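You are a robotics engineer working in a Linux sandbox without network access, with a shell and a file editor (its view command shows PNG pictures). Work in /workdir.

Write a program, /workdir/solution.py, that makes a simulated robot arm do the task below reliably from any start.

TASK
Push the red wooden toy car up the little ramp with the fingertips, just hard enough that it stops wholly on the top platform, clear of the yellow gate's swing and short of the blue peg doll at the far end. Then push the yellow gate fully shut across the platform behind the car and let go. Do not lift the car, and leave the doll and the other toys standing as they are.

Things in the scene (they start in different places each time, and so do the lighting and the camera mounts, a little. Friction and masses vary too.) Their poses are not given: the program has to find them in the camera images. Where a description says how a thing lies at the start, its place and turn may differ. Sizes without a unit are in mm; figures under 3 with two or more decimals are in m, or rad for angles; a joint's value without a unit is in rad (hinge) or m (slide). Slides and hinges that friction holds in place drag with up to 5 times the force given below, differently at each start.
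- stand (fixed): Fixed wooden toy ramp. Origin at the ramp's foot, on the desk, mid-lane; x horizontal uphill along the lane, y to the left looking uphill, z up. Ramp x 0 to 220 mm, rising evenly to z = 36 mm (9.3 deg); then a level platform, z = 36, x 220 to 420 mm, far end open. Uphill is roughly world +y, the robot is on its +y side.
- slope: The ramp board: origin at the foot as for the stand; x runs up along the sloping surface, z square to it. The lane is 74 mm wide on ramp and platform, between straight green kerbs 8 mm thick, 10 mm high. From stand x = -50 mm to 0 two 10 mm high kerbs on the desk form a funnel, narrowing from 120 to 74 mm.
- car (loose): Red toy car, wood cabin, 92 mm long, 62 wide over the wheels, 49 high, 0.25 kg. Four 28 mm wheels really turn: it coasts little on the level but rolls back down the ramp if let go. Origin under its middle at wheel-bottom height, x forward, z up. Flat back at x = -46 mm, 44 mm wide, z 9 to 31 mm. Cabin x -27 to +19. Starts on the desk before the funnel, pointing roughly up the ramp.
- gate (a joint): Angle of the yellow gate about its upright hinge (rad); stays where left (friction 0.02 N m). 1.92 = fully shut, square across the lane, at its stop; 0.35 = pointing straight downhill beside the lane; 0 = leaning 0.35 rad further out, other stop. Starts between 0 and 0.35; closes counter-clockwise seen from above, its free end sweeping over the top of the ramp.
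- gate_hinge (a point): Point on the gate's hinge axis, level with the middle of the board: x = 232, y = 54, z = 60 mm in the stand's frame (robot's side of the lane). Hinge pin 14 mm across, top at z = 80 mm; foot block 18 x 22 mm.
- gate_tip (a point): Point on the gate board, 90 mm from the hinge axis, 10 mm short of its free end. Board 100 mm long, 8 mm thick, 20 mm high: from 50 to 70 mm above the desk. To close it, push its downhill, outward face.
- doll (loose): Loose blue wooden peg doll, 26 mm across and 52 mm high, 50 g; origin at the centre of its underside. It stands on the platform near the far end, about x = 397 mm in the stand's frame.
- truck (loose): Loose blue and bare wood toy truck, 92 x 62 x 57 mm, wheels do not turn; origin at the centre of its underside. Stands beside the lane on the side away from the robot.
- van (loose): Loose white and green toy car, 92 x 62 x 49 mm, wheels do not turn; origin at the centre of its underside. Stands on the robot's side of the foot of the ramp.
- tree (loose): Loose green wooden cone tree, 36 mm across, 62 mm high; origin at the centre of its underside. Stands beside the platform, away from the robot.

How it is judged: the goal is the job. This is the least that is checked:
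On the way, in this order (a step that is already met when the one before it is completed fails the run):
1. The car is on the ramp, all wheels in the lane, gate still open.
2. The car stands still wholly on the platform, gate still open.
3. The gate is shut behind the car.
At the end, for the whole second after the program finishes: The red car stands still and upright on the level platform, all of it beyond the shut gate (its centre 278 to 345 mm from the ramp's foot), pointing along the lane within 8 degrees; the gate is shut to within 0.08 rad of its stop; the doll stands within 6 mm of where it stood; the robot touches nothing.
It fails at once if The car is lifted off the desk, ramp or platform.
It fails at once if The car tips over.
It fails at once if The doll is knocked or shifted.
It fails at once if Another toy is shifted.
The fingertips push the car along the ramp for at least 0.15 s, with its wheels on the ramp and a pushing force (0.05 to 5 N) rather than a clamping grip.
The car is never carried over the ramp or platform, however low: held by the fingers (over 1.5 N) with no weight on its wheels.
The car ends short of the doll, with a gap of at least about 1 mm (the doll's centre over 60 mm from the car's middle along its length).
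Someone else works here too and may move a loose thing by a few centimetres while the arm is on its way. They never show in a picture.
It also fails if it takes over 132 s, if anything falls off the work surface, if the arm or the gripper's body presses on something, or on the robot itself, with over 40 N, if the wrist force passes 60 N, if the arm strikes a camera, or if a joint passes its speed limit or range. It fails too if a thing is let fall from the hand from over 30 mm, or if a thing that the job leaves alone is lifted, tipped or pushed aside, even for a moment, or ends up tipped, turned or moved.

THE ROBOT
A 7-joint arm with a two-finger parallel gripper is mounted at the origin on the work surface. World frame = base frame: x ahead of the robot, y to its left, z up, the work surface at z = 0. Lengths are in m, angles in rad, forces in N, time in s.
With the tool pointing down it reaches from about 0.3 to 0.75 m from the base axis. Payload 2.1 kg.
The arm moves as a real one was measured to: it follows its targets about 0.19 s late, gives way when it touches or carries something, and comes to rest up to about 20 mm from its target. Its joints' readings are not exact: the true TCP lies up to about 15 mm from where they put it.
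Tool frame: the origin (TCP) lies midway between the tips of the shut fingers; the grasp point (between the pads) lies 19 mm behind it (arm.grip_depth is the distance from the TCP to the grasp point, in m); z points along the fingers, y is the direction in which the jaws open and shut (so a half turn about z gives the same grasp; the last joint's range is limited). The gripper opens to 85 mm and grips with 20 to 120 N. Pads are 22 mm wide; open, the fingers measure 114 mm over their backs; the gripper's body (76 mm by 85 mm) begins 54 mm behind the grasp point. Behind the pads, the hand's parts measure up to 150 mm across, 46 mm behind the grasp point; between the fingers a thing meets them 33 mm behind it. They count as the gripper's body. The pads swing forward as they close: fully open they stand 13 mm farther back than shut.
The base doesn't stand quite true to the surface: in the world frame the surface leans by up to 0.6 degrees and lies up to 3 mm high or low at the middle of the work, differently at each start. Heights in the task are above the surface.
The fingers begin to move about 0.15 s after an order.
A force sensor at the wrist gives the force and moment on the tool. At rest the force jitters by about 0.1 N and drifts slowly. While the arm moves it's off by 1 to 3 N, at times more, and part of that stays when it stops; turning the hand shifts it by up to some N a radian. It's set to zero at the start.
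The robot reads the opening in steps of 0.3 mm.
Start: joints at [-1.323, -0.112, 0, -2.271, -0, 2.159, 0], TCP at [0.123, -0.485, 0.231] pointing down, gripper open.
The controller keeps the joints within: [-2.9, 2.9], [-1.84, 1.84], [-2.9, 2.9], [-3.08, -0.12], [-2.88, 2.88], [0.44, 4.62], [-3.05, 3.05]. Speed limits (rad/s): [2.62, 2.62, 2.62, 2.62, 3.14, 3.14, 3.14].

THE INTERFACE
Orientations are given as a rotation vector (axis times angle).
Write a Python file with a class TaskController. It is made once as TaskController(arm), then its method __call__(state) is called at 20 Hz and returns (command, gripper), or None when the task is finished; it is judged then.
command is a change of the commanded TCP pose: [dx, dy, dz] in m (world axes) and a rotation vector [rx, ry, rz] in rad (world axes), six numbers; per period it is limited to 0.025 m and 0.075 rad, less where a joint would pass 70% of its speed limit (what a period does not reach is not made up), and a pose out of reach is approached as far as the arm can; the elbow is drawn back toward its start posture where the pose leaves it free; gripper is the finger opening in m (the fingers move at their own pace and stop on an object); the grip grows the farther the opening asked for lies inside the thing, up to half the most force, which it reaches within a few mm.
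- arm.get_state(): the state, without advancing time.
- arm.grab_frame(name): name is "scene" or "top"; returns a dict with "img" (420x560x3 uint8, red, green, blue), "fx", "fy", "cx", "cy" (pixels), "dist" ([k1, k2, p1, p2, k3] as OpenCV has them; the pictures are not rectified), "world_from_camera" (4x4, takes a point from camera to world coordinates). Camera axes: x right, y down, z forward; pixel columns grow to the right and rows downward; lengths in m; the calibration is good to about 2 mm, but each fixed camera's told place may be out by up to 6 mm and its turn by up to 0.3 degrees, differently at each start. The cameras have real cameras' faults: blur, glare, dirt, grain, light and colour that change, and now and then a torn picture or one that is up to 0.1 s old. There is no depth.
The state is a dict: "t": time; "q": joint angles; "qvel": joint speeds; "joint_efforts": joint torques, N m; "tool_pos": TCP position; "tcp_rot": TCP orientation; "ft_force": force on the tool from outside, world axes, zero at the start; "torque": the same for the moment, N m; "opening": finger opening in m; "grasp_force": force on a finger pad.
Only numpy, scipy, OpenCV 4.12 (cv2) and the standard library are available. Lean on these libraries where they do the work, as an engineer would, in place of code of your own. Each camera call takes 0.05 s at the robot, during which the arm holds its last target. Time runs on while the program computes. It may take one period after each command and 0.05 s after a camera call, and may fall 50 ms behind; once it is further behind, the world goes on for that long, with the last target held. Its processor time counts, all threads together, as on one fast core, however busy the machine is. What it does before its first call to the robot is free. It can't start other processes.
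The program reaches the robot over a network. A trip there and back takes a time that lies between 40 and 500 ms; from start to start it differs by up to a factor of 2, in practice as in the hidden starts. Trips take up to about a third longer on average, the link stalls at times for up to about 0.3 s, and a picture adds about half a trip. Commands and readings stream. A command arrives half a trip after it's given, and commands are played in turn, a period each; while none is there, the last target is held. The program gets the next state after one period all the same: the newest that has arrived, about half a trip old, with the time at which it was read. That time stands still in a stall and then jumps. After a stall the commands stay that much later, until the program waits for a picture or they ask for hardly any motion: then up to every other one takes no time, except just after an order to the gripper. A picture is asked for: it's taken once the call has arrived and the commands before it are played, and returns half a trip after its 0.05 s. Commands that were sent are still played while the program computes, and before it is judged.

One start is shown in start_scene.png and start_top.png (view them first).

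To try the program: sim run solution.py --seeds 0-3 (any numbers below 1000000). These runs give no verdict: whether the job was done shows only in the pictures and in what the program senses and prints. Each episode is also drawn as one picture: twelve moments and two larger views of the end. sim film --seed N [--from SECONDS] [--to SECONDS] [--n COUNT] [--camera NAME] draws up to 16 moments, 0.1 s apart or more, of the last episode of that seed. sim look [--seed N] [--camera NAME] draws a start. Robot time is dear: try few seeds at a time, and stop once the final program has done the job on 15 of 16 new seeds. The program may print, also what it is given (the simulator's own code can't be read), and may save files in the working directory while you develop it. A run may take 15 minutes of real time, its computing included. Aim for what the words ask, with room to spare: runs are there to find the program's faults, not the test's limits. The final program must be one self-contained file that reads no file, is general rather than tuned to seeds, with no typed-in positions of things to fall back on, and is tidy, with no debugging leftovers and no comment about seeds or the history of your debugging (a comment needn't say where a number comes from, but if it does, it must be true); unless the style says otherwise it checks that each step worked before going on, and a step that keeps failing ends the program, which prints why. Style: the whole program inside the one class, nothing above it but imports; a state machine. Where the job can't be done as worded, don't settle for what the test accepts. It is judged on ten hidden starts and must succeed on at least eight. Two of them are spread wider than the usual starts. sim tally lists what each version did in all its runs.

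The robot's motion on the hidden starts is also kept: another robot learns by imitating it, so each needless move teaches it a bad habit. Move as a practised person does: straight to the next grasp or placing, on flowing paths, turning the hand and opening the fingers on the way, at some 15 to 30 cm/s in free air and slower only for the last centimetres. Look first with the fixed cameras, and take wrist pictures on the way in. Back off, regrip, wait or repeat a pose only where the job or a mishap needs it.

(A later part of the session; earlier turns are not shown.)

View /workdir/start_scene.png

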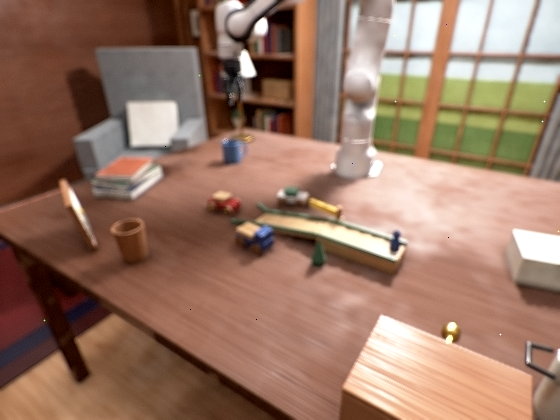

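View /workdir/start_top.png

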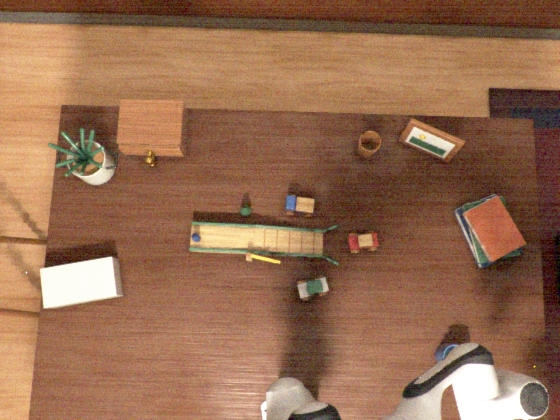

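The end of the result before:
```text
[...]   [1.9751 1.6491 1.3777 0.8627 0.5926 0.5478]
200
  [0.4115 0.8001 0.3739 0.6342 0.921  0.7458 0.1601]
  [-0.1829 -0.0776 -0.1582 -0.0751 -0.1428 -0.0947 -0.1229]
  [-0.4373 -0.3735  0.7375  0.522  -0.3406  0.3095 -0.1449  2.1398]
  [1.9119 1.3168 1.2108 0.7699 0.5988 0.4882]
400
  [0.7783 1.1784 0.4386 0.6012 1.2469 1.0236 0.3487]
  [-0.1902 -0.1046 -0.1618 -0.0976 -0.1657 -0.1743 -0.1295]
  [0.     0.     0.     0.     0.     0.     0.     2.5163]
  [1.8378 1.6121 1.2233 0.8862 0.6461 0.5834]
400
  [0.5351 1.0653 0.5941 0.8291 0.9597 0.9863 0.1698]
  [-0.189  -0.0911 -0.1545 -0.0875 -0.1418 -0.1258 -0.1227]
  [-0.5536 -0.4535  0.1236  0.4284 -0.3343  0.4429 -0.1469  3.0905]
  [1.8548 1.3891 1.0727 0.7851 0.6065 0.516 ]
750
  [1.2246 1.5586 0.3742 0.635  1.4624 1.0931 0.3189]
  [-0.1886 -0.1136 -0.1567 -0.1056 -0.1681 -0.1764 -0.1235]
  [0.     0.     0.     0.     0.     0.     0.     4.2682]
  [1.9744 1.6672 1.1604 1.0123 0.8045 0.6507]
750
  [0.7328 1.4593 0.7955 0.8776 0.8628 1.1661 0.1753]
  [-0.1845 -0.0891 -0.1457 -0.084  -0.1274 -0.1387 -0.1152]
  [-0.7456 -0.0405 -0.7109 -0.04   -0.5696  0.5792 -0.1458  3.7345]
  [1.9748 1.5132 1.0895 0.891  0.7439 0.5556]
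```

```bash
cd /workdir; cat > solution.py <<'E'
from collections import deque
from itertools import product

import cv2
import numpy as np
from scipy.ndimage import convolve1d
from scipy.optimize import least_squares
from scipy.spatial.transform import Rotation


class TaskController:
    """Pushes the toy car up the ramp with shut fingertips, then shuts the gate.

    States: survey -> approach -> aim -> push -> check_car -> shut_gate ->
    check_gate. Each is a generator that yields one command per period and
    returns the next state, or None at the end.

    Lengths are in mm and places in the stand's frame unless said otherwise.
    """

    PERIOD = 0.05
    TRIES = 3

    # The toys.
    HINGE = np.array([232.0, 54.0])
    GATE_DOWNHILL, GATE_SHUT = 0.35, 1.92
    CAR_BACK, CAR_AXLE, CAR_SIDE = 46.0, 30.0, 31.0
    PLATFORM = 36.0
    CLEAR_OF_GATE = 282.0       # least x of the car's middle
    CLEAR_OF_DOLL = 60.0        # least distance from the car's middle to the doll

    # The motion.
    PUSH_HEIGHT = 15.0          # TCP above the lane
    HOVER_HEIGHT = 50.0
    GATE_HEIGHT = 52.0
    GATE_RADIUS = 70.0          # where along the board the fingers push
    TOP_TILT = 0.35             # the hand's backward lean on the platform, rad
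    FREE_SPEED = 250.0
    JAM_FORCE = 7.0

    # The arm: modified DH rows (a, d, alpha in quarter turns), in m, and a
    # model of its tracking error, fitted to recorded motion.
    LINKS = ((0, 0.333, 0), (0, 0, -1), (0, 0.316, 1), (0.0825, 0, 1),
             (-0.0825, 0.384, -1), (0, 0, 1), (0.088, 0.2804, 1))
    WRIST_REACH = 760.0
    TOOL_STIFFNESS = np.diag([400.0, 400, 400, 15, 15, 15])
    JOINT_STIFFNESS = np.diag([40.0, 30, 50, 25, 35, 25, 10])
    JOINT_FRICTION = np.array([0.78, 1.18, 0.44, 0.60, 1.25, 1.02, 0.35])
    JOINT_LAG = np.array([-0.045, 0.04, -0.017, 0.047, -0.02, -0.03, 0.015])
    SAG_FORCE = 2.5

    # The pictures.
    SUBPIXELS = 4
    BLUR = {"top": 0.8, "scene": 1.2}
    DESK_PAINT = (125, 90, 72)
    PAINT = {"kerb": (90, 140, 95), "ramp": (225, 185, 125), "platform": (225, 185, 125),
             "body": (175, 50, 50), "cabin": (235, 195, 140), "wheel": (170, 110, 70),
             "doll": (50, 70, 150)}

    def __init__(self, arm):
        cv2.setNumThreads(1)
        self.arm = arm
        self.state = None
        self.tries = {}
        self.stand = np.eye(4)          # world from stand
        self.car = None                 # x, y, heading
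        self.gate = None                # angle
        self.doll_x = None
        self.backdrop = {}              # each camera's view before the hand enters it
        self.scene_shift = None         # scene camera's disagreement with the top one, pixels
        self.hand_error = np.zeros(3)   # TCP as seen less TCP as read, world axes
        self.trail = deque(maxlen=30)   # recent (goal, trim)
        self.trim = np.zeros(3)
        self.rubbing = np.zeros(7)      # the way each joint last moved, -1 to 1
        self.goal = self.sent = self.turn = self.joints = None
        self.machine = self.run()

    def __call__(self, state):
        self.state = state
        return next(self.machine, None)

    def run(self):
        self.goal = self.sent = 1000 * np.array(self.state["tool_pos"])
        self.turn = Rotation.from_rotvec(self.state["tcp_rot"])
        self.joints = np.array(self.state["q"])
        step = self.survey
        while step:
            step = yield from step()

    def retry(self, step, reason):
        """The state to go on with after a mishap; None if it keeps happening."""
        self.tries[reason] = self.tries.get(reason, 0) + 1
        if self.tries[reason] > self.TRIES:
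            print(f"Giving up: {reason}.")
            return None
        print(f"Trying again: {reason}.")
        return step

    # ------------------------------------------------------------------ states

    def survey(self):
        """Find the stand and the toys before moving."""
        yield np.zeros(6), self.state["opening"]
        top = self.look("top")
        if not self.find_stand(top):
            return self.retry(self.survey, "the ramp is not to be seen")
        self.car, self.gate = self.find_car(top), self.find_gate(top)
        self.doll_x = self.find_doll(top)
        if self.car is None or self.gate is None or self.doll_x is None:
            return self.retry(self.survey, "the car, gate or doll is not to be seen")
        self.backdrop = {"top": top, "scene": self.look("scene")}
        return self.approach

    def approach(self):
        """Bring the fingertips to just above and behind the car."""
        spot = self.beside_car(-85, 0, self.HOVER_HEIGHT)
        tilt = self.open_tilt(spot)
        start = self.here()
        back = start[:2] - spot[:2]
        way = [(spot, tilt, 170)]
        if np.linalg.norm(back) > 120:
            share = 70 / np.linalg.norm(back)
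            way.insert(0, ((*(spot[:2] + share * back), 130), None, self.FREE_SPEED))
        yield from self.move(way, rest=6)
        return self.aim

    def aim(self):
        """See where the car is now, and where the fingertips truly are."""
        yield self.command(self.goal, self.turn)
        scene, top = self.look("scene"), self.look("top")
        car = self.find_car(top)
        if car is None:
            return self.retry(self.aim, "the car is not to be seen")
        self.car = car
        self.doll_x = self.find_doll(top) or self.doll_x
        if not self.find_hand(top, scene):
            return self.retry(self.aim, "the fingertips are not to be seen")
        return self.push

    def push(self):
        """Roll the car through the funnel and up to the middle of the free platform."""
        start = self.beside_car(-72, 0, self.PUSH_HEIGHT + 2)
        first_tilt = self.open_tilt(start)
        target = (self.CLEAR_OF_GATE + self.doll_x - self.CLEAR_OF_DOLL) / 2
        end = target - self.CAR_BACK - 10
        way = [(self.beside_car(-80, 0, 32), first_tilt, 80), (start, first_tilt, 60)]
        for x, y in self.push_track(end):
            way.append(((x, y, self.floor(x) + self.PUSH_HEIGHT),
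                        np.interp(x, (start[0], 150), (first_tilt, self.TOP_TILT)),
                        np.interp(x, (-30, 30, end - 70, end), (55, 110, 110, 30))))
        if not (yield from self.move(way, rest=4, guard=self.JAM_FORCE)):
            print("jam")
            return None
        return self.check_car

    def check_car(self):
        """Lift the hand over the gate and see that the car is parked."""
        x, y, z = self.here()
        over = self.beside_gate(self.gate, 20)[:2]
        yield from self.move([((x - 12, y, z + 10), self.TOP_TILT, 100),
                              ((x - 45, y + 8, 100), self.TOP_TILT, 180),
                              ((*over, 98), self.TOP_TILT, 200)])
        top = self.look("top")
        car = self.find_car(top, on_platform=True)
        print("parked", car)
        if car is None:
            return None
        return self.shut_gate

    def shut_gate(self):
        """Come down outside the gate and sweep it round onto its stop."""
        way = [(self.beside_gate(self.gate, 18), self.TOP_TILT, 130)]
        for angle in np.linspace(self.gate, self.GATE_SHUT, 14):
            speed = np.interp(angle, (self.gate, 0.7, 1.5, self.GATE_SHUT), (60, 100, 100, 45))
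            way.append((self.beside_gate(angle, 0), self.TOP_TILT, speed))
        way.append((self.beside_gate(self.GATE_SHUT, -9), self.TOP_TILT, 30))
        yield from self.move(way, rest=6, guard=15)
        return self.check_gate

    def check_gate(self):
        """Let go, draw back out of the camera's way and see that the job is done."""
        x, y, z = self.here()
        yield from self.move([((x - 28, y, z + 4), self.TOP_TILT, 100),
                              ((90, 40, 130), self.TOP_TILT, self.FREE_SPEED)], rest=3)
        top = self.look("top")
        print("end", self.find_gate(top), self.find_car(top, on_platform=True), self.find_doll(top), self.doll_x)
        return None

    # ---------------------------------------------------------------- geometry

    @staticmethod
    def pose(x, y, yaw, z=0.0):
        c, s = np.cos(yaw), np.sin(yaw)
        return np.array([[c, -s, 0, x], [s, c, 0, y], [0, 0, 1, z], [0, 0, 0, 1]])

    @staticmethod
    def apply(frame, points):
        return np.asarray(points, float) @ frame[:3, :3].T + frame[:3, 3]

    def floor(self, x):
        return np.interp(x, (0, 220), (0, self.PLATFORM))

    def play(self, x):
        """How far off the lane's middle an axle at x can be between the kerbs."""
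        return np.interp(x + 10, (-50, 0), (60, 37), left=np.inf) - self.CAR_SIDE

    def here(self):
        return self.apply(np.linalg.inv(self.stand), self.goal + self.hand_error)

    def beside_car(self, x, y, z):
        return self.apply(self.pose(*self.car), (x, y, z))

    def beside_gate(self, angle, gap):
        """The TCP's place that leaves a gap to the gate's outer face."""
        swing = angle - self.GATE_DOWNHILL
        along = -np.array([np.cos(swing), np.sin(swing)])
        outward = np.array([-np.sin(swing), np.cos(swing)])
        stand_off = 4 + np.abs(outward) @ (10, 8) + gap
        return np.r_[self.HINGE + self.GATE_RADIUS * along + stand_off * outward, self.GATE_HEIGHT]

    def push_track(self, end):
        """The TCP's track behind the car, which rolls straight until a kerb steers it."""
        front = self.beside_car(self.CAR_AXLE, 0, 0)[:2]
        rear = self.beside_car(-self.CAR_AXLE, 0, 0)[:2]
        track = []
        while True:
            heading = (front - rear) / np.linalg.norm(front - rear)
            rear = front - 2 * self.CAR_AXLE * heading
            x, y = rear - (self.CAR_BACK - self.CAR_AXLE) * heading - (10, 0)
            if x > end - 3:
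                return track + [(end, 0.0)]
            track.append((x, y * np.interp(x, (0, 120), (1, 0))))
            front = front + 6 * heading
            for axle in (front, rear):
                axle[1] = np.clip(axle[1], -self.play(axle[0]), self.play(axle[0]))

    def open_tilt(self, spot):
        """The backward lean at which the top camera sees the fingertips past the wrist."""
        sight = np.linalg.inv(self.backdrop["top"]["from_world"] @ self.stand)[:3, 3] - spot
        return np.clip(0.77 - np.arctan2(sight[0], sight[2]), 0.45, 0.68)

    def hand_turn(self, point, tilt):
        """The hand's turn at a world point: jaws across the lane, leaning
        downhill by tilt, and towards the robot as far as its reach demands."""
        turn = Rotation.from_matrix(self.stand[:3, :3]) * Rotation.from_euler("y", np.pi - tilt)
        hand = turn.apply((0, 0, 1000 * self.LINKS[-1][1]))
        wrist = (point - hand)[:2]
        reach = np.linalg.norm(wrist)
        lean = np.clip((reach - self.WRIST_REACH) / -hand[2], 0, 0.6)
        return Rotation.from_rotvec(lean / reach * np.array([wrist[1], -wrist[0], 0])) * turn

    # ------------------------------------------------------------------ motion

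    def move(self, way, rest=0, guard=np.inf):
        """Flow through waypoints (place, tilt or None, speed in mm/s), then rest
        for some periods. Returns False at once if the force changes by over guard."""
        points = self.apply(self.stand, [place for place, _, _ in way]) - self.hand_error
        lengths = np.linalg.norm(np.diff(np.vstack([self.goal, points]), axis=0), axis=1)
        times = np.r_[0, np.cumsum(lengths / [speed for _, _, speed in way] + 1e-6)]
        first_turn = self.turn
        turns = np.array([np.zeros(4)] + [
            np.r_[time, (self.hand_turn(point, tilt) * first_turn.inv()).as_rotvec()]
            for time, point, (_, tilt, _) in zip(times[1:], points, way) if tilt is not None])
        ticks = self.PERIOD * np.arange(-3, np.ceil(times[-1] / self.PERIOD) + 5 + rest)
        path = [np.interp(ticks, times, axis) for axis in np.vstack([self.goal, points]).T]
        path += [np.interp(ticks, turns[:, 0], axis) for axis in turns[:, 1:].T]
        path = convolve1d(path, np.hanning(11) / np.hanning(11).sum(), mode="nearest")
        calm = np.array(self.state["ft_force"])
        for pose in path.T:
            yield self.command(pose[:3], Rotation.from_rotvec(pose[3:]) * first_turn)
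            if np.linalg.norm(self.state["ft_force"] - calm) > guard:
                return False
        return True

    def command(self, goal, turn):
        """The command that takes the TCP, as the joints read it, to a world pose."""
        self.update_trim()
        self.trail.append((goal, self.trim))
        shift = goal + self.lead(goal, turn) + self.trim - self.sent
        shift *= 22 / max(np.linalg.norm(shift), 22)
        twist = (turn * self.turn.inv()).as_rotvec()
        twist *= 0.06 / max(np.linalg.norm(twist), 0.06)
        self.goal, self.sent = goal, self.sent + shift
        self.turn = Rotation.from_rotvec(twist) * self.turn
        return np.r_[shift / 1000, twist], 0.0

    def link_frames(self, joints):
        """World frames of the links, in m; the last is the tool frame."""
        frames = [np.eye(4)]
        for (a, d, quarter), angle in zip(self.LINKS, joints):
            c, s = 1 - abs(quarter), quarter
            link = np.array([[1, 0, 0, a], [0, c, -s, 0], [0, s, c, 0], [0, 0, 0, 1]])
            frames.append(frames[-1] @ link @ self.pose(0, 0, angle, d))
        return np.array(frames[1:])

    def lead(self, goal, turn):
        """How far to aim off the goal to make up for joint friction, lag and sag."""
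        frames = self.link_frames(self.joints)
        axes, origins = frames[:, :3, 2], frames[:, :3, 3]
        jacobian = np.vstack([np.cross(axes, origins[-1] - origins).T, axes.T])
        miss = np.r_[goal / 1000 - origins[-1],
                     (turn * Rotation.from_matrix(frames[-1, :3, :3]).inv()).as_rotvec()]
        inverse = np.linalg.pinv(jacobian, 0.01)
        step = inverse @ miss
        elbow = (np.eye(7) - inverse @ jacobian) @ (self.state["q"] - self.joints)
        self.joints = self.joints + step + 0.1 * elbow
        self.rubbing = np.clip(self.rubbing + np.clip(step / 0.003, -0.4, 0.4), -1, 1)
        stiffness = jacobian.T @ self.TOOL_STIFFNESS @ jacobian + self.JOINT_STIFFNESS
        torque = self.JOINT_FRICTION * self.rubbing + self.SAG_FORCE * jacobian[2]
        give = np.linalg.solve(stiffness, torque) + self.JOINT_LAG * step / self.PERIOD
        return 1000 * jacobian[:3] @ give

    def update_trim(self):
        """Steer out the error that is left across a slow path. Readings come
        late, so each is compared with the nearest stretch of the recent path."""
        if len(self.trail) < 2:
            return
        goals, trims = np.array(self.trail).transpose(1, 0, 2)
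        steps = np.diff(goals, axis=0)
        lengths = np.linalg.norm(steps, axis=1)
        offsets = 1000 * np.array(self.state["tool_pos"]) - goals[:-1]
        shares = np.clip((offsets * steps).sum(1) / (lengths ** 2 + 1e-9), 0, 1)
        errors = offsets - shares[:, None] * steps
        k = np.argmin(np.linalg.norm(errors, axis=1))
        if 20 < lengths[k] / self.PERIOD < 120:
            change = trims[k] - errors[k] - self.trim
            change -= steps[k] * (change @ steps[k]) / lengths[k] ** 2
            self.trim = np.clip(self.trim + 0.07 * change, -10, 10)

    # ------------------------------------------------------------------ models
    # A model is a list of (surface name, corners of a convex solid), in drawing order.

    @staticmethod
    def box(xs, ys, zs):
        return np.array(list(product(xs, ys, zs)), float)

    @staticmethod
    def drum(radius, zs):
        return np.array([(radius * np.cos(a), radius * np.sin(a), z)
                         for a in np.arange(12) * np.pi / 6 for z in zs])

    def placed(self, frame, model):
        return [(name, self.apply(frame, corners)) for name, corners in model]

    def stand_model(self):
        def strip(xs, ys, zs):
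            corners = self.box(xs, ys, zs)
            corners[:, 2] += self.floor(corners[:, 0])
            return corners

        model = [("base", self.box((220, 420), (-45, 45), (0, self.PLATFORM))),
                 ("ramp", strip((0, 220), (-37, 37), (0,))),
                 ("platform", strip((220, 420), (-37, 37), (0,)))]
        funnel = ((0, 37), (3, 44.5), (-50, 60), (-47, 67.5))
        for side, (name, zs) in product((1, -1), (("kerb side", (0, 10)), ("kerb", (10,)))):
            model.append((name, np.array([(x, side * y, z) for x, y in funnel for z in zs])))
            model += [(name, strip(xs, (side * 37, side * 45), zs))
                      for xs in ((0, 220), (220, 420))]
        return model

    def car_model(self, near=1):
        """near is the sign of y on the side that faces the camera."""
        def wheels(side):
            wheel = self.drum(14, (side * 23, side * self.CAR_SIDE))[:, (0, 2, 1)]
            return [("wheel", wheel + (x, 0, 14)) for x in (-self.CAR_AXLE, self.CAR_AXLE)]

        return [*wheels(-near),
                ("body side", self.box((-46, 46), (-22, 22), (9, 31))),
                *wheels(near),
                ("body", self.box((-46, 46), (-22, 22), (31,))),
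                ("cabin side", self.box((-27, 19), (-19, 19), (31, 49))),
                ("cabin", self.box((-27, 19), (-19, 19), (49,)))]

    def gate_model(self, angle):
        return self.placed(self.stand @ self.pose(*self.HINGE, np.pi + angle - self.GATE_DOWNHILL),
                           [("gate", self.box((10, 100), (-4, 4), (50, 70)))])

    def finger_model(self):
        """The shut fingers in the tool frame."""
        def link(half_width, outline):
            return [np.array([(x, side * y, z) for x in (-half_width, half_width)
                              for y, z in outline], float) for side in (1, -1)]

        links = (link(18, ((2, -41), (13, -41), (19, -102), (7, -102)))
                 + link(12, ((22, -54), (30, -46), (62, -85), (54, -95)))
                 + link(12, ((1, -36), (11, -33), (31, -47), (28, -56), (2, -50)))
                 + link(12, ((62, -88), (52, -82), (26, -103), (35, -113))))
        return [("link", self.box((-30, 30), (-38, 38), (-150, -90))),
                *[("link", corners) for corners in links],
                ("pad", self.box((-11, 11), (-7.5, 7.5), (-37, 0))),
                ("pad front", self.box((-11,), (-7.5, 7.5), (-37, 0)))]

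    def wrist_model(self, joints):
        """A generous hull round the end of the forearm, in the world frame."""
        frame = self.link_frames(joints)[4]
        frame[:3, 3] *= 1000
        housing = self.drum(52, (-50, 125))[:, (0, 2, 1)]
        return self.placed(frame, [("wrist", np.vstack([housing, housing - (0, 0, 150)]))])

    # ---------------------------------------------------------------- pictures

    def look(self, name):
        frame = self.arm.grab_frame(name)
        mount = np.array(frame["world_from_camera"], float)
        mount[:3, 3] *= 1000
        return {"name": name, "rgb": frame["img"], "state": self.arm.get_state(),
                "colour": cv2.cvtColor(frame["img"], cv2.COLOR_RGB2YCrCb) * np.float32([1, 2.5, 2.5]),
                "from_world": np.linalg.inv(mount), "dist": np.array(frame["dist"], float),
                "lens": np.array([[frame["fx"], 0, frame["cx"]],
                                  [0, frame["fy"], frame["cy"]], [0, 0, 1]])}

    def project(self, view, points):
        points = self.apply(view["from_world"], points).reshape(-1, 3)
        zero = np.zeros(3)
        return cv2.projectPoints(points, zero, zero, view["lens"], view["dist"])[0][:, 0]

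    def cover(self, view, model, corner, size):
        """The share of each pixel of a window that each of a model's surfaces covers."""
        names = list(dict.fromkeys(name for name, _ in model))
        pixels = self.project(view, np.vstack([corners for _, corners in model]))
        pixels = np.int32(np.round(((pixels - corner + 0.5) * self.SUBPIXELS - 0.5) * 16))
        outlines = np.split(pixels, np.cumsum([len(corners) for _, corners in model]))
        labels = np.zeros(size[::-1] * self.SUBPIXELS, np.uint8)
        for (name, _), outline in zip(model, outlines):
            cv2.fillConvexPoly(labels, cv2.convexHull(outline), names.index(name) + 1, shift=4)
        layers = [cv2.resize(cv2.compare(labels, k + 1, cv2.CMP_EQ), size,
                             interpolation=cv2.INTER_AREA) for k in range(len(names))]
        return np.dstack([cv2.GaussianBlur(np.float32(layer), (0, 0), self.BLUR[view["name"]])
                          for layer in layers]) / 255

    def window(self, view, model, margin):
        """Corner, size and mask of the pixels on a model or within a margin of it."""
        pixels = self.project(view, np.vstack([corners for _, corners in model]))
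        corner = np.floor(pixels.min(0)) - margin - 3
        size = (pixels.max(0) + margin + 4 - corner).astype(int)
        solid = np.uint8(self.cover(view, model, corner, size).sum(2) > 0.4)
        disc = cv2.getStructuringElement(cv2.MORPH_ELLIPSE, (2 * margin + 1,) * 2)
        return corner, size, cv2.dilate(solid, disc) > 0

    @staticmethod
    def crop(view, corner, size):
        return cv2.getRectSubPix(view["colour"], size, corner + (size - 1) / 2).astype(float)

    @staticmethod
    def shading(mask):
        """Layers from which an evenly changing background can be mixed."""
        return np.c_[np.ones(mask.sum()), np.argwhere(mask) / mask.shape - 0.5]

    @staticmethod
    def unexplained(seen, layers):
        """What is left of the pixels when each layer is given its best colour."""
        gram = layers.T @ layers + 1e-3 * np.eye(layers.shape[1])
        return (seen - layers @ np.linalg.solve(gram, layers.T @ seen)).ravel()

    def fit(self, view, model_at, guess, steps):
        """Refine a model's pose; returns it and the share of the contrast it explains."""
        pose, steps = np.array(guess, float), np.array(steps, float)
        for _ in range(2):
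            corner, size, mask = self.window(view, model_at(pose), 4)
            seen, ground = self.crop(view, corner, size)[mask], self.shading(mask)
            contrast = np.linalg.norm(self.unexplained(seen, ground)) + 1e-6

            def misfit(change):
                layers = self.cover(view, model_at(pose + change * steps), corner, size)[mask]
                return self.unexplained(seen, np.c_[ground, layers]) / contrast

            def slopes(change):
                return np.transpose([misfit(change + unit) - misfit(change - unit)
                                     for unit in np.eye(len(pose))]) / 2

            found = least_squares(misfit, 0 * pose, slopes, x_scale=4, max_nfev=6, ftol=2e-3)
            pose = pose + found.x * steps
        return pose, 1 - 2 * found.cost

    def search(self, view, model, frame, xs, ys, z, headings, ground, cell=3.0):
        """Coarse x, y and heading of a model in a frame, and the match's score,
        by template matching in a plan view at height z."""
        def contrasts(rgb):
            colour = cv2.cvtColor(rgb, cv2.COLOR_RGB2YCrCb) * np.float32([0.25, 1, 0.6])
            return cv2.GaussianBlur(colour, (0, 0), 0.8) - cv2.GaussianBlur(colour, (0, 0), 5)

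        turned = [self.placed(self.pose(0, 0, heading), model) for heading in headings]
        extent = np.vstack([corners[:, :2] for parts in turned for _, corners in parts])
        low, high = extent.min(0) - 12, extent.max(0) + 12
        grid = np.dstack(np.meshgrid(np.arange(xs[0] + low[0], xs[1] + high[0], cell),
                                     np.arange(ys[0] + low[1], ys[1] + high[1], cell), z))
        pixels = self.project(view, self.apply(frame, grid)).reshape(*grid.shape[:2], 2)
        plan = contrasts(cv2.remap(view["rgb"], np.float32(pixels), None, cv2.INTER_LINEAR,
                                   borderMode=cv2.BORDER_REPLICATE))
        columns, rows = ((high - low) / cell).astype(int)
        matches = []
        for heading, parts in zip(headings, turned):
            template = np.full((rows, columns, 3), ground, np.uint8)
            for name, corners in parts:
                if name in self.PAINT:
                    outline = cv2.convexHull(np.int32((corners[:, :2] - low) / cell * 16))
                    cv2.fillConvexPoly(template, outline, self.PAINT[name], shift=4)
            scores = cv2.matchTemplate(plan, contrasts(template), cv2.TM_CCOEFF_NORMED)
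            _, score, _, (column, row) = cv2.minMaxLoc(scores)
            matches.append(((xs[0] + column * cell, ys[0] + row * cell, heading), score))
        return max(matches, key=lambda match: match[1])

    def find_stand(self, top):
        model = self.stand_model()
        guess, score = self.search(top, model, np.eye(4), (300, 820), (-380, 180), 25,
                                   np.radians(np.arange(54, 127, 3)), self.DESK_PAINT, cell=4.0)
        pose, quality = self.fit(top, lambda p: self.placed(self.pose(*p), model),
                                 guess, (1, 1, 0.004))
        self.stand = self.pose(*pose)
        return score > 0.25 and quality > 0.45

    def find_car(self, top, on_platform=False):
        """The car's x, y and heading before the ramp or on the platform, or None."""
        model = self.car_model()
        if on_platform:
            z, xs, ys, turn, ground = self.PLATFORM, (230, 380), (-9, 9), 6, self.PAINT["platform"]
        else:
            z, xs, ys, turn, ground = 0, (-320, 0), (-130, 130), 48, self.DESK_PAINT
        guess, score = self.search(top, model, self.stand, xs, ys, z + 35,
                                   np.radians(np.arange(-turn, turn + 1, 6)), ground)
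        lane = self.placed(self.stand, self.stand_model())
        pose, quality = self.fit(top, lambda p: self.placed(self.stand @ self.pose(*p, z), model),
                                 guess, (1, 1, 0.025))
        return pose if score > 0.45 and quality > 0.5 else None

    def find_doll(self, top):
        """The doll's x, or None."""
        (x, _, _), score = self.search(top, [("doll", self.drum(13, (0,)))], self.stand,
                                       (330, 420), (-28, 28), self.PLATFORM + 26, [0.0],
                                       self.PAINT["platform"], cell=2.0)
        return x if score > 0.4 else None

    def find_gate(self, top):
        """The angle at which the board stands out most as a yellow line, or None."""
        angles = np.arange(-0.1, 2.05, 0.01)
        probes = self.box(np.arange(24, 98, 3), (-10, 0, 10), (66,))
        points = [self.apply(self.stand @ self.pose(*self.HINGE, np.pi + angle - self.GATE_DOWNHILL), probes)
                  for angle in angles]
        pixels = np.float32(self.project(top, np.vstack(points))).reshape(len(angles), -1, 2)
        blue = cv2.remap(top["colour"], pixels, None, cv2.INTER_LINEAR)[..., 2]
        yellow = (blue.reshape(len(angles), -1, 3) @ (0.5, -1, 0.5)).mean(1)
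        yellow = convolve1d(yellow, np.hanning(9) / np.hanning(9).sum())
        self.dbg = yellow.max()
        return angles[np.argmax(yellow)] if yellow.max() > 10 else None

    def slide(self, view, model, focus, hidden=None, backdrop=None):
        """The shift in pixels that best lays a model on the picture, judged round
        its parts in focus, and the share of the contrast that it then explains."""
        corner, size, mask = self.window(view, focus, 4)
        if hidden:
            mask &= self.cover(view, hidden, corner, size)[..., 0] < 0.1
        layers = self.cover(view, model, corner, size)[mask]
        if layers.sum() < 25:
            return np.zeros(2), 0.0
        ground = self.shading(mask)
        bare = 1 - layers.sum(1, keepdims=True)

        def quality(shift):
            seen = self.crop(view, corner + shift, size)[mask]
            behind = ground
            if backdrop:
                behind = np.c_[ground, self.crop(backdrop, corner + shift, size)[mask] / 100]
            left = self.unexplained(seen, np.c_[bare * behind, layers])
            contrast = self.unexplained(seen, behind)
            return 1 - left @ left / (contrast @ contrast + 1e-6)

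        best = np.zeros(2)
        for offsets in (np.arange(-9, 9.1, 1.5), np.arange(-1, 1.1, 0.5), (-0.2, 0, 0.2)):
            best = max(best + list(product(offsets, offsets)), key=quality)
        return best, quality(best)

    def find_hand(self, top, scene):
        """Triangulate the fingertips against the car, and keep the readings' error."""
        car = self.placed(self.stand @ self.pose(*self.car), self.car_model(near=-1))
        car_shift, car_quality = self.slide(scene, car, car)
        rows, shifts = [np.eye(3) / (9, 9, 6)], [np.zeros(3)]
        self.dbg = [car_shift, car_quality]
        for view, bias in ((top, 0), (scene, car_shift)):
            tool = self.link_frames(view["state"]["q"])[-1]
            tool[:3, 3] *= 1000
            fingers = self.placed(tool, self.finger_model())
            shift, quality = self.slide(view, fingers, fingers[3:7] + fingers[-2:],
                                        self.wrist_model(view["state"]["q"]),
                                        self.backdrop[view["name"]])
            self.dbg += [shift, quality]
            if quality > 0.4:
                pixels = self.project(view, tool[:3, 3] + np.vstack([np.zeros(3), np.eye(3)]))
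                rows.append((pixels[1:] - pixels[0]).T / 0.5)
                shifts.append((shift - bias) / 0.5)
        error, misfit = np.linalg.lstsq(np.vstack(rows), np.concatenate(shifts), rcond=None)[:2]
        self.dbg += [error, misfit]
        self.hand_error = error
        return True
E
cat > off.py <<'E'
import pickle,glob,time,sys,cv2,numpy as np
from solution import TaskController as TC, Rotation
np.set_printoptions(suppress=True,precision=2,linewidth=190,legacy='1.25')
class Arm:
    def grab_frame(s,n): return s.f
    def get_state(s): return s.f.get('st')
def view(C,f,n):
    C.arm.f=f; return C.look(n)
def draw(C,v,parts,c,sz=(30,24),k=6,shift=0):
    c=C.project(v,[c])[0].astype(int); o=c-sz
    im=cv2.getRectSubPix(v['rgb'],(2*sz[0]+1,2*sz[1]+1),tuple(map(float,c)))[:,:,::-1]
    im=cv2.resize(np.uint8(255*(im/255)**.7),None,fx=k,fy=k,interpolation=cv2.INTER_CUBIC)
    for n,p in parts:
        cv2.polylines(im,[cv2.convexHull(np.int32(((C.project(v,p)+shift-o+.5)*k-.5)*16))],True,(255,255,0),1,cv2.LINE_8,4)
    return im
def handpic(C,top,sc,k=6):
    out=[]
    for v,s in ((top,C.dbg[2]),(sc,C.dbg[4])):
        T=C.link_frames(v['state']['q'])[-1];T[:3,3]*=1000
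        F=C.placed(T,C.finger_model())
        out.append(draw(C,v,F[3:7]+F[-2:-1]+C.wrist_model(v['state']['q']),C.apply(T,(0,0,-30)),shift=s,k=k))
    return np.hstack(out)
E
cat > t4.py <<'E'
from off import *
rows=[]
for f in sorted(glob.glob('data/m_*.pkl')):
    log,fr,S,c=pickle.load(open(f,'rb'))
    C=TC(Arm());C.stand=S;C.car=c;C.backdrop={'top':view(C,fr[0],'top'),'scene':view(C,fr[1],'scene')}
    r=[]
    for j in (2,4):
        top,sc=view(C,fr[j],'top'),view(C,fr[j+1],'scene');t=time.time()
        C.find_hand(top,sc);print(*[np.round(x,2) for x in C.dbg],time.time()-t);r.append(handpic(C,top,sc,8))
    rows.append(np.hstack(r))
cv2.imwrite('z.png',np.vstack(rows))
for f in sorted(glob.glob('data/p_*.pkl')):
    st,fr=pickle.load(open(f,'rb'));C=TC(Arm())
    for j in (0,2):
        top,sc=view(C,fr[j],'top'),view(C,fr[j+1],'scene')
        ok=C.find_stand(top);C.car=C.find_car(top)
        car = C.placed(C.stand @ C.pose(*C.car), C.car_model(near=-1))
        print(ok,C.stand[:2,3],C.car,C.find_car(top,True),C.find_doll(top),round(C.find_gate(top),2),round(C.dbg),C.slide(sc,car,car))
E
OMP_NUM_THREADS=1 python3 t4.py
```

View /workdir/z.png

```text
[-3.7  2.2] 0.78 [0. 0.] 0.0 [5.3 1.3] 0.74 [-18.95  15.93  -0.63] [7.76] 0.14422225952148438
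[-3.7  2.2] 0.78 [0. 0.] 0.0 [1.3 3.5] 0.79 [-7.5  11.75 -3.97] [2.92] 0.13527488708496094
[1.3 1.5] 0.87 [0. 0.] 0.0 [2.8 2.7] 0.68 [-1.19  4.94 -3.  ] [0.6] 0.1211400032043457
[1.2 1.5] 0.87 [0. 0.] 0.0 [3.2 2.5] 0.71 [-2.52  5.91 -2.58] [0.72] 0.08271503448486328
[0.8 3.2] 0.81 [0. 0.] 0.0 [2.3 2.5] 0.57 [-4.27  2.    1.15] [0.32] 0.06490564346313477
[0.7 3.2] 0.8 [0. 0.] 0.0 [1.7 2.5] 0.61 [-3.3   1.01  1.25] [0.2] 0.06190228462219238
True [566.86 -26.7 ] [-151.43   -1.55   -0.04] None 394.0 0.22 92 (array([-3.7,  2.2]), 0.7826663480385263)
True [566.82 -26.75] [-151.39   -1.61   -0.04] None 394.0 0.22 92 (array([-3.7,  2.2]), 0.7819771771316795)
True [570.03 -16.6 ] [-120.32   14.96    0.09] None 396.0 0.03 61 (array([-0.5, -0.5]), 0.7419742866182779)
True [569.77 -16.61] [-120.23   14.58    0.09] None 396.0 0.03 61 (array([-1.3,  0.5]), 0.7078184972195767)
True [553.57 -81.59] [-134.49   11.2    -0.19] None 394.0 0.2 75 (array([1.5, 1.5]), 0.8735621899443623)
True [553.58 -81.83] [-134.05   11.22   -0.18] None 394.0 0.2 66 (array([1.3, 1.5]), 0.8654216114754105)
True [576.03 -41.38] [-167.83    2.71   -0.15] None 396.0 0.19 71 (array([1.2, 2.8]), 0.7904962676584395)
True [575.96 -41.12] [-168.17    2.34   -0.15] None 396.0 0.19 74 (array([1.3, 2.8]), 0.7910662417897931)
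True [591.92 -40.06] [-129.51    1.11   -0.14] None 398.0 0.27 63 (array([-1.2, -1.7]), 0.8260821461912278)
True [591.61 -39.32] [-130.21    0.76   -0.14] None 398.0 0.27 67 (array([-1.2, -1.7]), 0.8233965237722003)
True [660.28 -88.6 ] [-169.89    1.3    -0.19] None 392.0 0.13 54 (array([-2.3,  0.5]), 0.7898977328319328)
True [660.32 -88.73] [-169.69    1.56   -0.19] None 392.0 0.12 65 (array([-2.3,  1.5]), 0.7796399926697685)
True [ 680.77 -156.7 ] [-107.01    6.33   -0.06] None 398.0 0.11 65 (array([-1.3,  1.2]), 0.7183147784010396)
True [ 680.9 -156.7] [-106.94    6.45   -0.07] None 398.0 0.11 65 (array([-1.3,  0.8]), 0.7092636631162554)
True [454.17  42.48] [-153.11   13.95    0.13] None 396.0 -0.04 77 (array([1.8, 0.5]), 0.778351379951072)
True [454.52  42.53] [-153.14   14.52    0.13] None 396.0 -0.04 75 (array([1.8, 0.5]), 0.7828008499633807)
True [540.17  25.82] [-115.82   -0.08   -0.06] None 392.0 0.01 64 (array([-1.3,  3.3]), 0.6964697273233185)
True [540.13  25.95] [-115.95   -0.14   -0.06] None 392.0 0.02 67 (array([-1.3,  3.3]), 0.6984485517604604)
True [507.63   8.78] [-126.2    15.39    0.15] None 392.0 0.17 30 (array([ 1.7, -0.7]), 0.7262385093381438)
True [508.31   9.19] [-126.44   16.28    0.15] None 392.0 0.15 37 (array([ 1.7, -0.7]), 0.7269286421464123)
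True [ 507.05 -172.  ] [-139.18   -5.98    0.13] None 394.0 0.26 84 (array([-1.3,  1.5]), 0.7510592519222056)
True [ 507.92 -172.29] [-139.04   -4.91    0.12] None 394.0 0.25 75 (array([-1.5,  1.5]), 0.7542874608026083)
True [ 569.44 -151.9 ] [-162.82   17.64   -0.16] None 398.0 -0.01 34 (array([-3.7,  1.7]), 0.8653622410560522)
True [ 570.55 -151.01] [-163.49   18.94   -0.18] None 398.0 -0.02 66 (array([-3.8,  1.7]), 0.8662741456196785)
```

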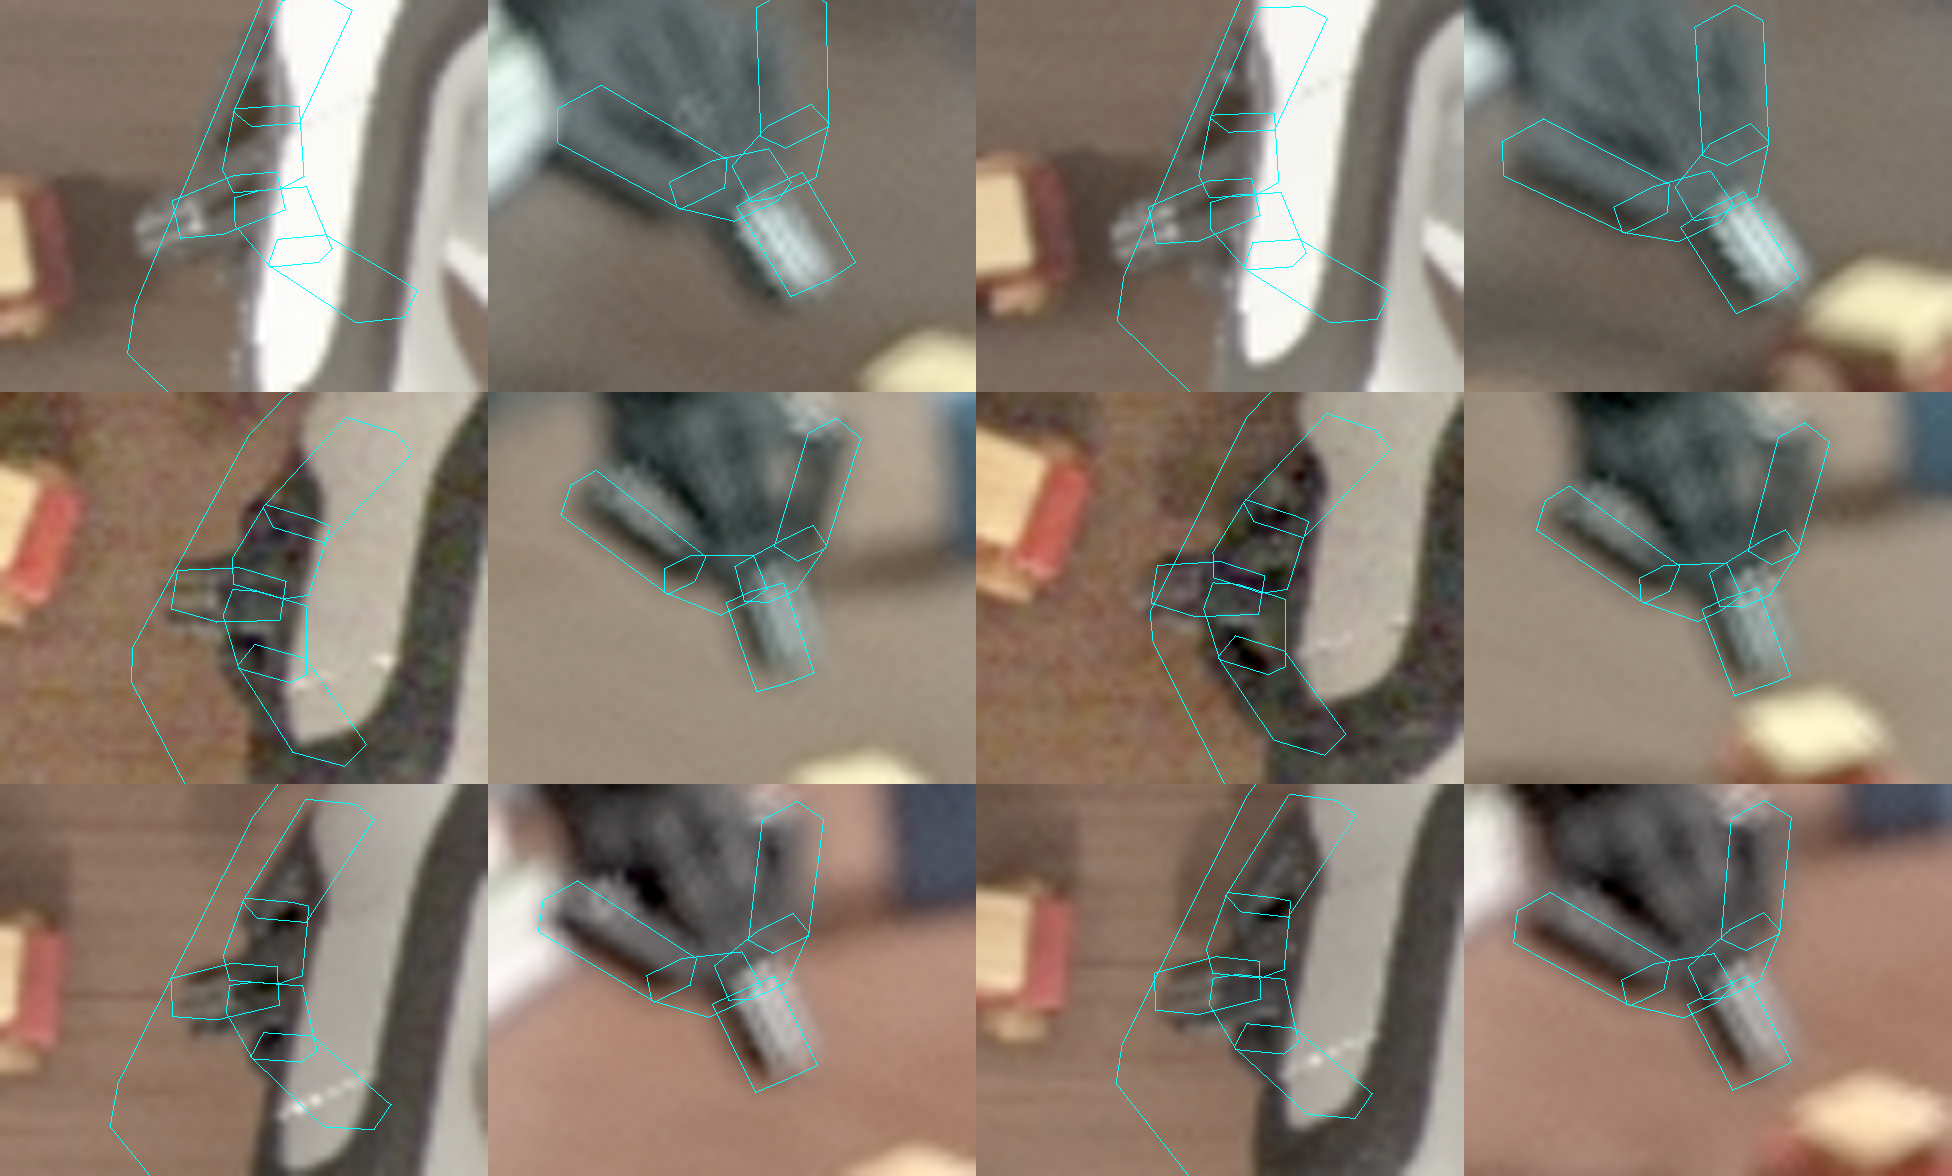

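```bash
cd /workdir; python3 - <<'E'
s=open('solution.py').read()
s=s.replace("self.drum(52, (-50, 125))","self.drum(46, (-50, 104))").replace("housing - (0, 0, 150)","housing - (0, 0, 130)")
s=s.replace("""            return 1 - left @ left / (contrast @ contrast + 1e-6)
""","""            return 1 - self.spread(left) / self.spread(contrast)
""")
s=s.replace("""    def fit(self, view""","""    @staticmethod
    def spread(colours):
        \"\"\"The generalised variance of colour differences, in which hue counts
        however much the brightness varies.\"\"\"
        return np.linalg.det(np.cov(colours.reshape(-1, 3).T) + 4 * np.eye(3))

    def fit(self, view""")
a=s.index("        links = (link(18");b=s.index("    def wrist_model")
s=s[:a]+'''        inner = (link(18, ((2, -41), (13, -41), (19, -102), (7, -102)))
                 + link(12, ((62, -88), (52, -82), (26, -103), (35, -113))))
        outer = (link(12, ((22, -54), (30, -46), (62, -85), (54, -95)))
                 + link(12, ((1, -36), (11, -33), (31, -47), (28, -56), (2, -50))))
        return [("link", self.box((-30, 30), (-38, 38), (-150, -90))),
                *[("link", corners) for corners in inner],
                *[("finger", corners) for corners in outer],
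                ("finger", self.box((-11, 11), (-7.5, 7.5), (-37, 0))),
                *[("finger front", corners[corners[:, 0] < 0]) for corners in outer],
                ("pad front", self.box((-11,), (-7.5, 7.5), (-37, 0)))]

'''+s[b:]
s=s.replace("fingers[3:7] + fingers[-2:]",'[p for p in fingers if p[0] == "finger"]')
open('solution.py','w').write(s)
E
sed -i 's/F\[3:7\]+F\[-2:-1\]/[p for p in F if p[0]=="finger"]/' off.py; OMP_NUM_THREADS=1 python3 t4.py
```

View /workdir/z.png

```text
[-4.3  2.2] 0.99 [-5.5  2.8] 0.84 [2.  3.7] 0.91 [-8.27 16.29 -3.69] [4.57] 0.23688220977783203
[-4.3  2.2] 0.98 [-4.7  2.5] 0.89 [1.5 3.7] 0.97 [-7.76 14.46 -3.95] [4.01] 0.23357629776000977
[1.2 1.3] 1.0 [-3.5  4.5] 0.63 [3.2 2.2] 0.92 [-9.26  6.3  -5.16] [25.45] 0.22196483612060547
[1.  1.3] 1.0 [-1.5  0.5] 0.86 [3.5 1.8] 0.92 [-2.63  5.78 -0.73] [3.22] 0.22156953811645508
[0.5 2.7] 0.99 [0.7 1.3] 0.76 [2.  1.5] 0.9 [-5.35 -0.78  1.85] [1.89] 0.2350630760192871
[0.5 2.7] 0.99 [1.  1.2] 0.76 [2.  1.7] 0.91 [-5.31 -1.47  1.09] [3.22] 0.22506046295166016
True [566.86 -26.7 ] [-151.43   -1.55   -0.04] None 394.0 0.22 92 (array([-4.3,  2.2]), 0.9880147235709549)
True [566.82 -26.75] [-151.39   -1.61   -0.04] None 394.0 0.22 92 (array([-4.3,  2.2]), 0.9875977261876043)
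True [570.03 -16.6 ] [-120.32   14.96    0.09] None 396.0 0.03 61 (array([-0.5, -0.7]), 0.9807107771395872)
True [569.77 -16.61] [-120.23   14.58    0.09] None 396.0 0.03 61 (array([-0.5, -0.7]), 0.9692158540111914)
True [553.57 -81.59] [-134.49   11.2    -0.19] None 394.0 0.2 75 (array([1.3, 1.3]), 0.9952151226557144)
True [553.58 -81.83] [-134.05   11.22   -0.18] None 394.0 0.2 66 (array([1.2, 1.3]), 0.9941210485846967)
True [576.03 -41.38] [-167.83    2.71   -0.15] None 396.0 0.19 71 (array([0.7, 2.5]), 0.9867351191368358)
True [575.96 -41.12] [-168.17    2.34   -0.15] None 396.0 0.19 74 (array([0.8, 2.5]), 0.9876274486471465)
True [591.92 -40.06] [-129.51    1.11   -0.14] None 398.0 0.27 63 (array([-1.5, -2. ]), 0.9935730012731069)
True [591.61 -39.32] [-130.21    0.76   -0.14] None 398.0 0.27 67 (array([-1.5, -2. ]), 0.9933792417021478)
True [660.28 -88.6 ] [-169.89    1.3    -0.19] None 392.0 0.13 54 (array([-2.5,  0.5]), 0.9758790625147875)
True [660.32 -88.73] [-169.69    1.56   -0.19] None 392.0 0.12 65 (array([-2.5,  1.3]), 0.9783450721857956)
True [ 680.77 -156.7 ] [-107.01    6.33   -0.06] None 398.0 0.11 65 (array([-1.2, -0.3]), 0.9687315881310372)
True [ 680.9 -156.7] [-106.94    6.45   -0.07] None 398.0 0.11 65 (array([-0.8, -0.3]), 0.9683479468773625)
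True [454.17  42.48] [-153.11   13.95    0.13] None 396.0 -0.04 77 (array([1.7, 0.2]), 0.9898594091401693)
True [454.52  42.53] [-153.14   14.52    0.13] None 396.0 -0.04 75 (array([1.7, 0.2]), 0.9906308809264024)
True [540.17  25.82] [-115.82   -0.08   -0.06] None 392.0 0.01 64 (array([-0.7,  1.7]), 0.9680065563460277)
True [540.13  25.95] [-115.95   -0.14   -0.06] None 392.0 0.02 67 (array([-0.5,  1.7]), 0.9689115981998232)
True [507.63   8.78] [-126.2    15.39    0.15] None 392.0 0.17 30 (array([ 1.5, -0.5]), 0.9915088184975466)
True [508.31   9.19] [-126.44   16.28    0.15] None 392.0 0.15 37 (array([ 1.5, -0.5]), 0.9916085074756217)
True [ 507.05 -172.  ] [-139.18   -5.98    0.13] None 394.0 0.26 84 (array([-1.7,  1.2]), 0.9902766104568492)
True [ 507.92 -172.29] [-139.04   -4.91    0.12] None 394.0 0.25 75 (array([-1.8,  1.3]), 0.9896496905702201)
True [ 569.44 -151.9 ] [-162.82   17.64   -0.16] None 398.0 -0.01 34 (array([-3.8,  1.5]), 0.9909269721399028)
True [ 570.55 -151.01] [-163.49   18.94   -0.18] None 398.0 -0.02 66 (array([-4.2,  1.5]), 0.9906817666116966)
```

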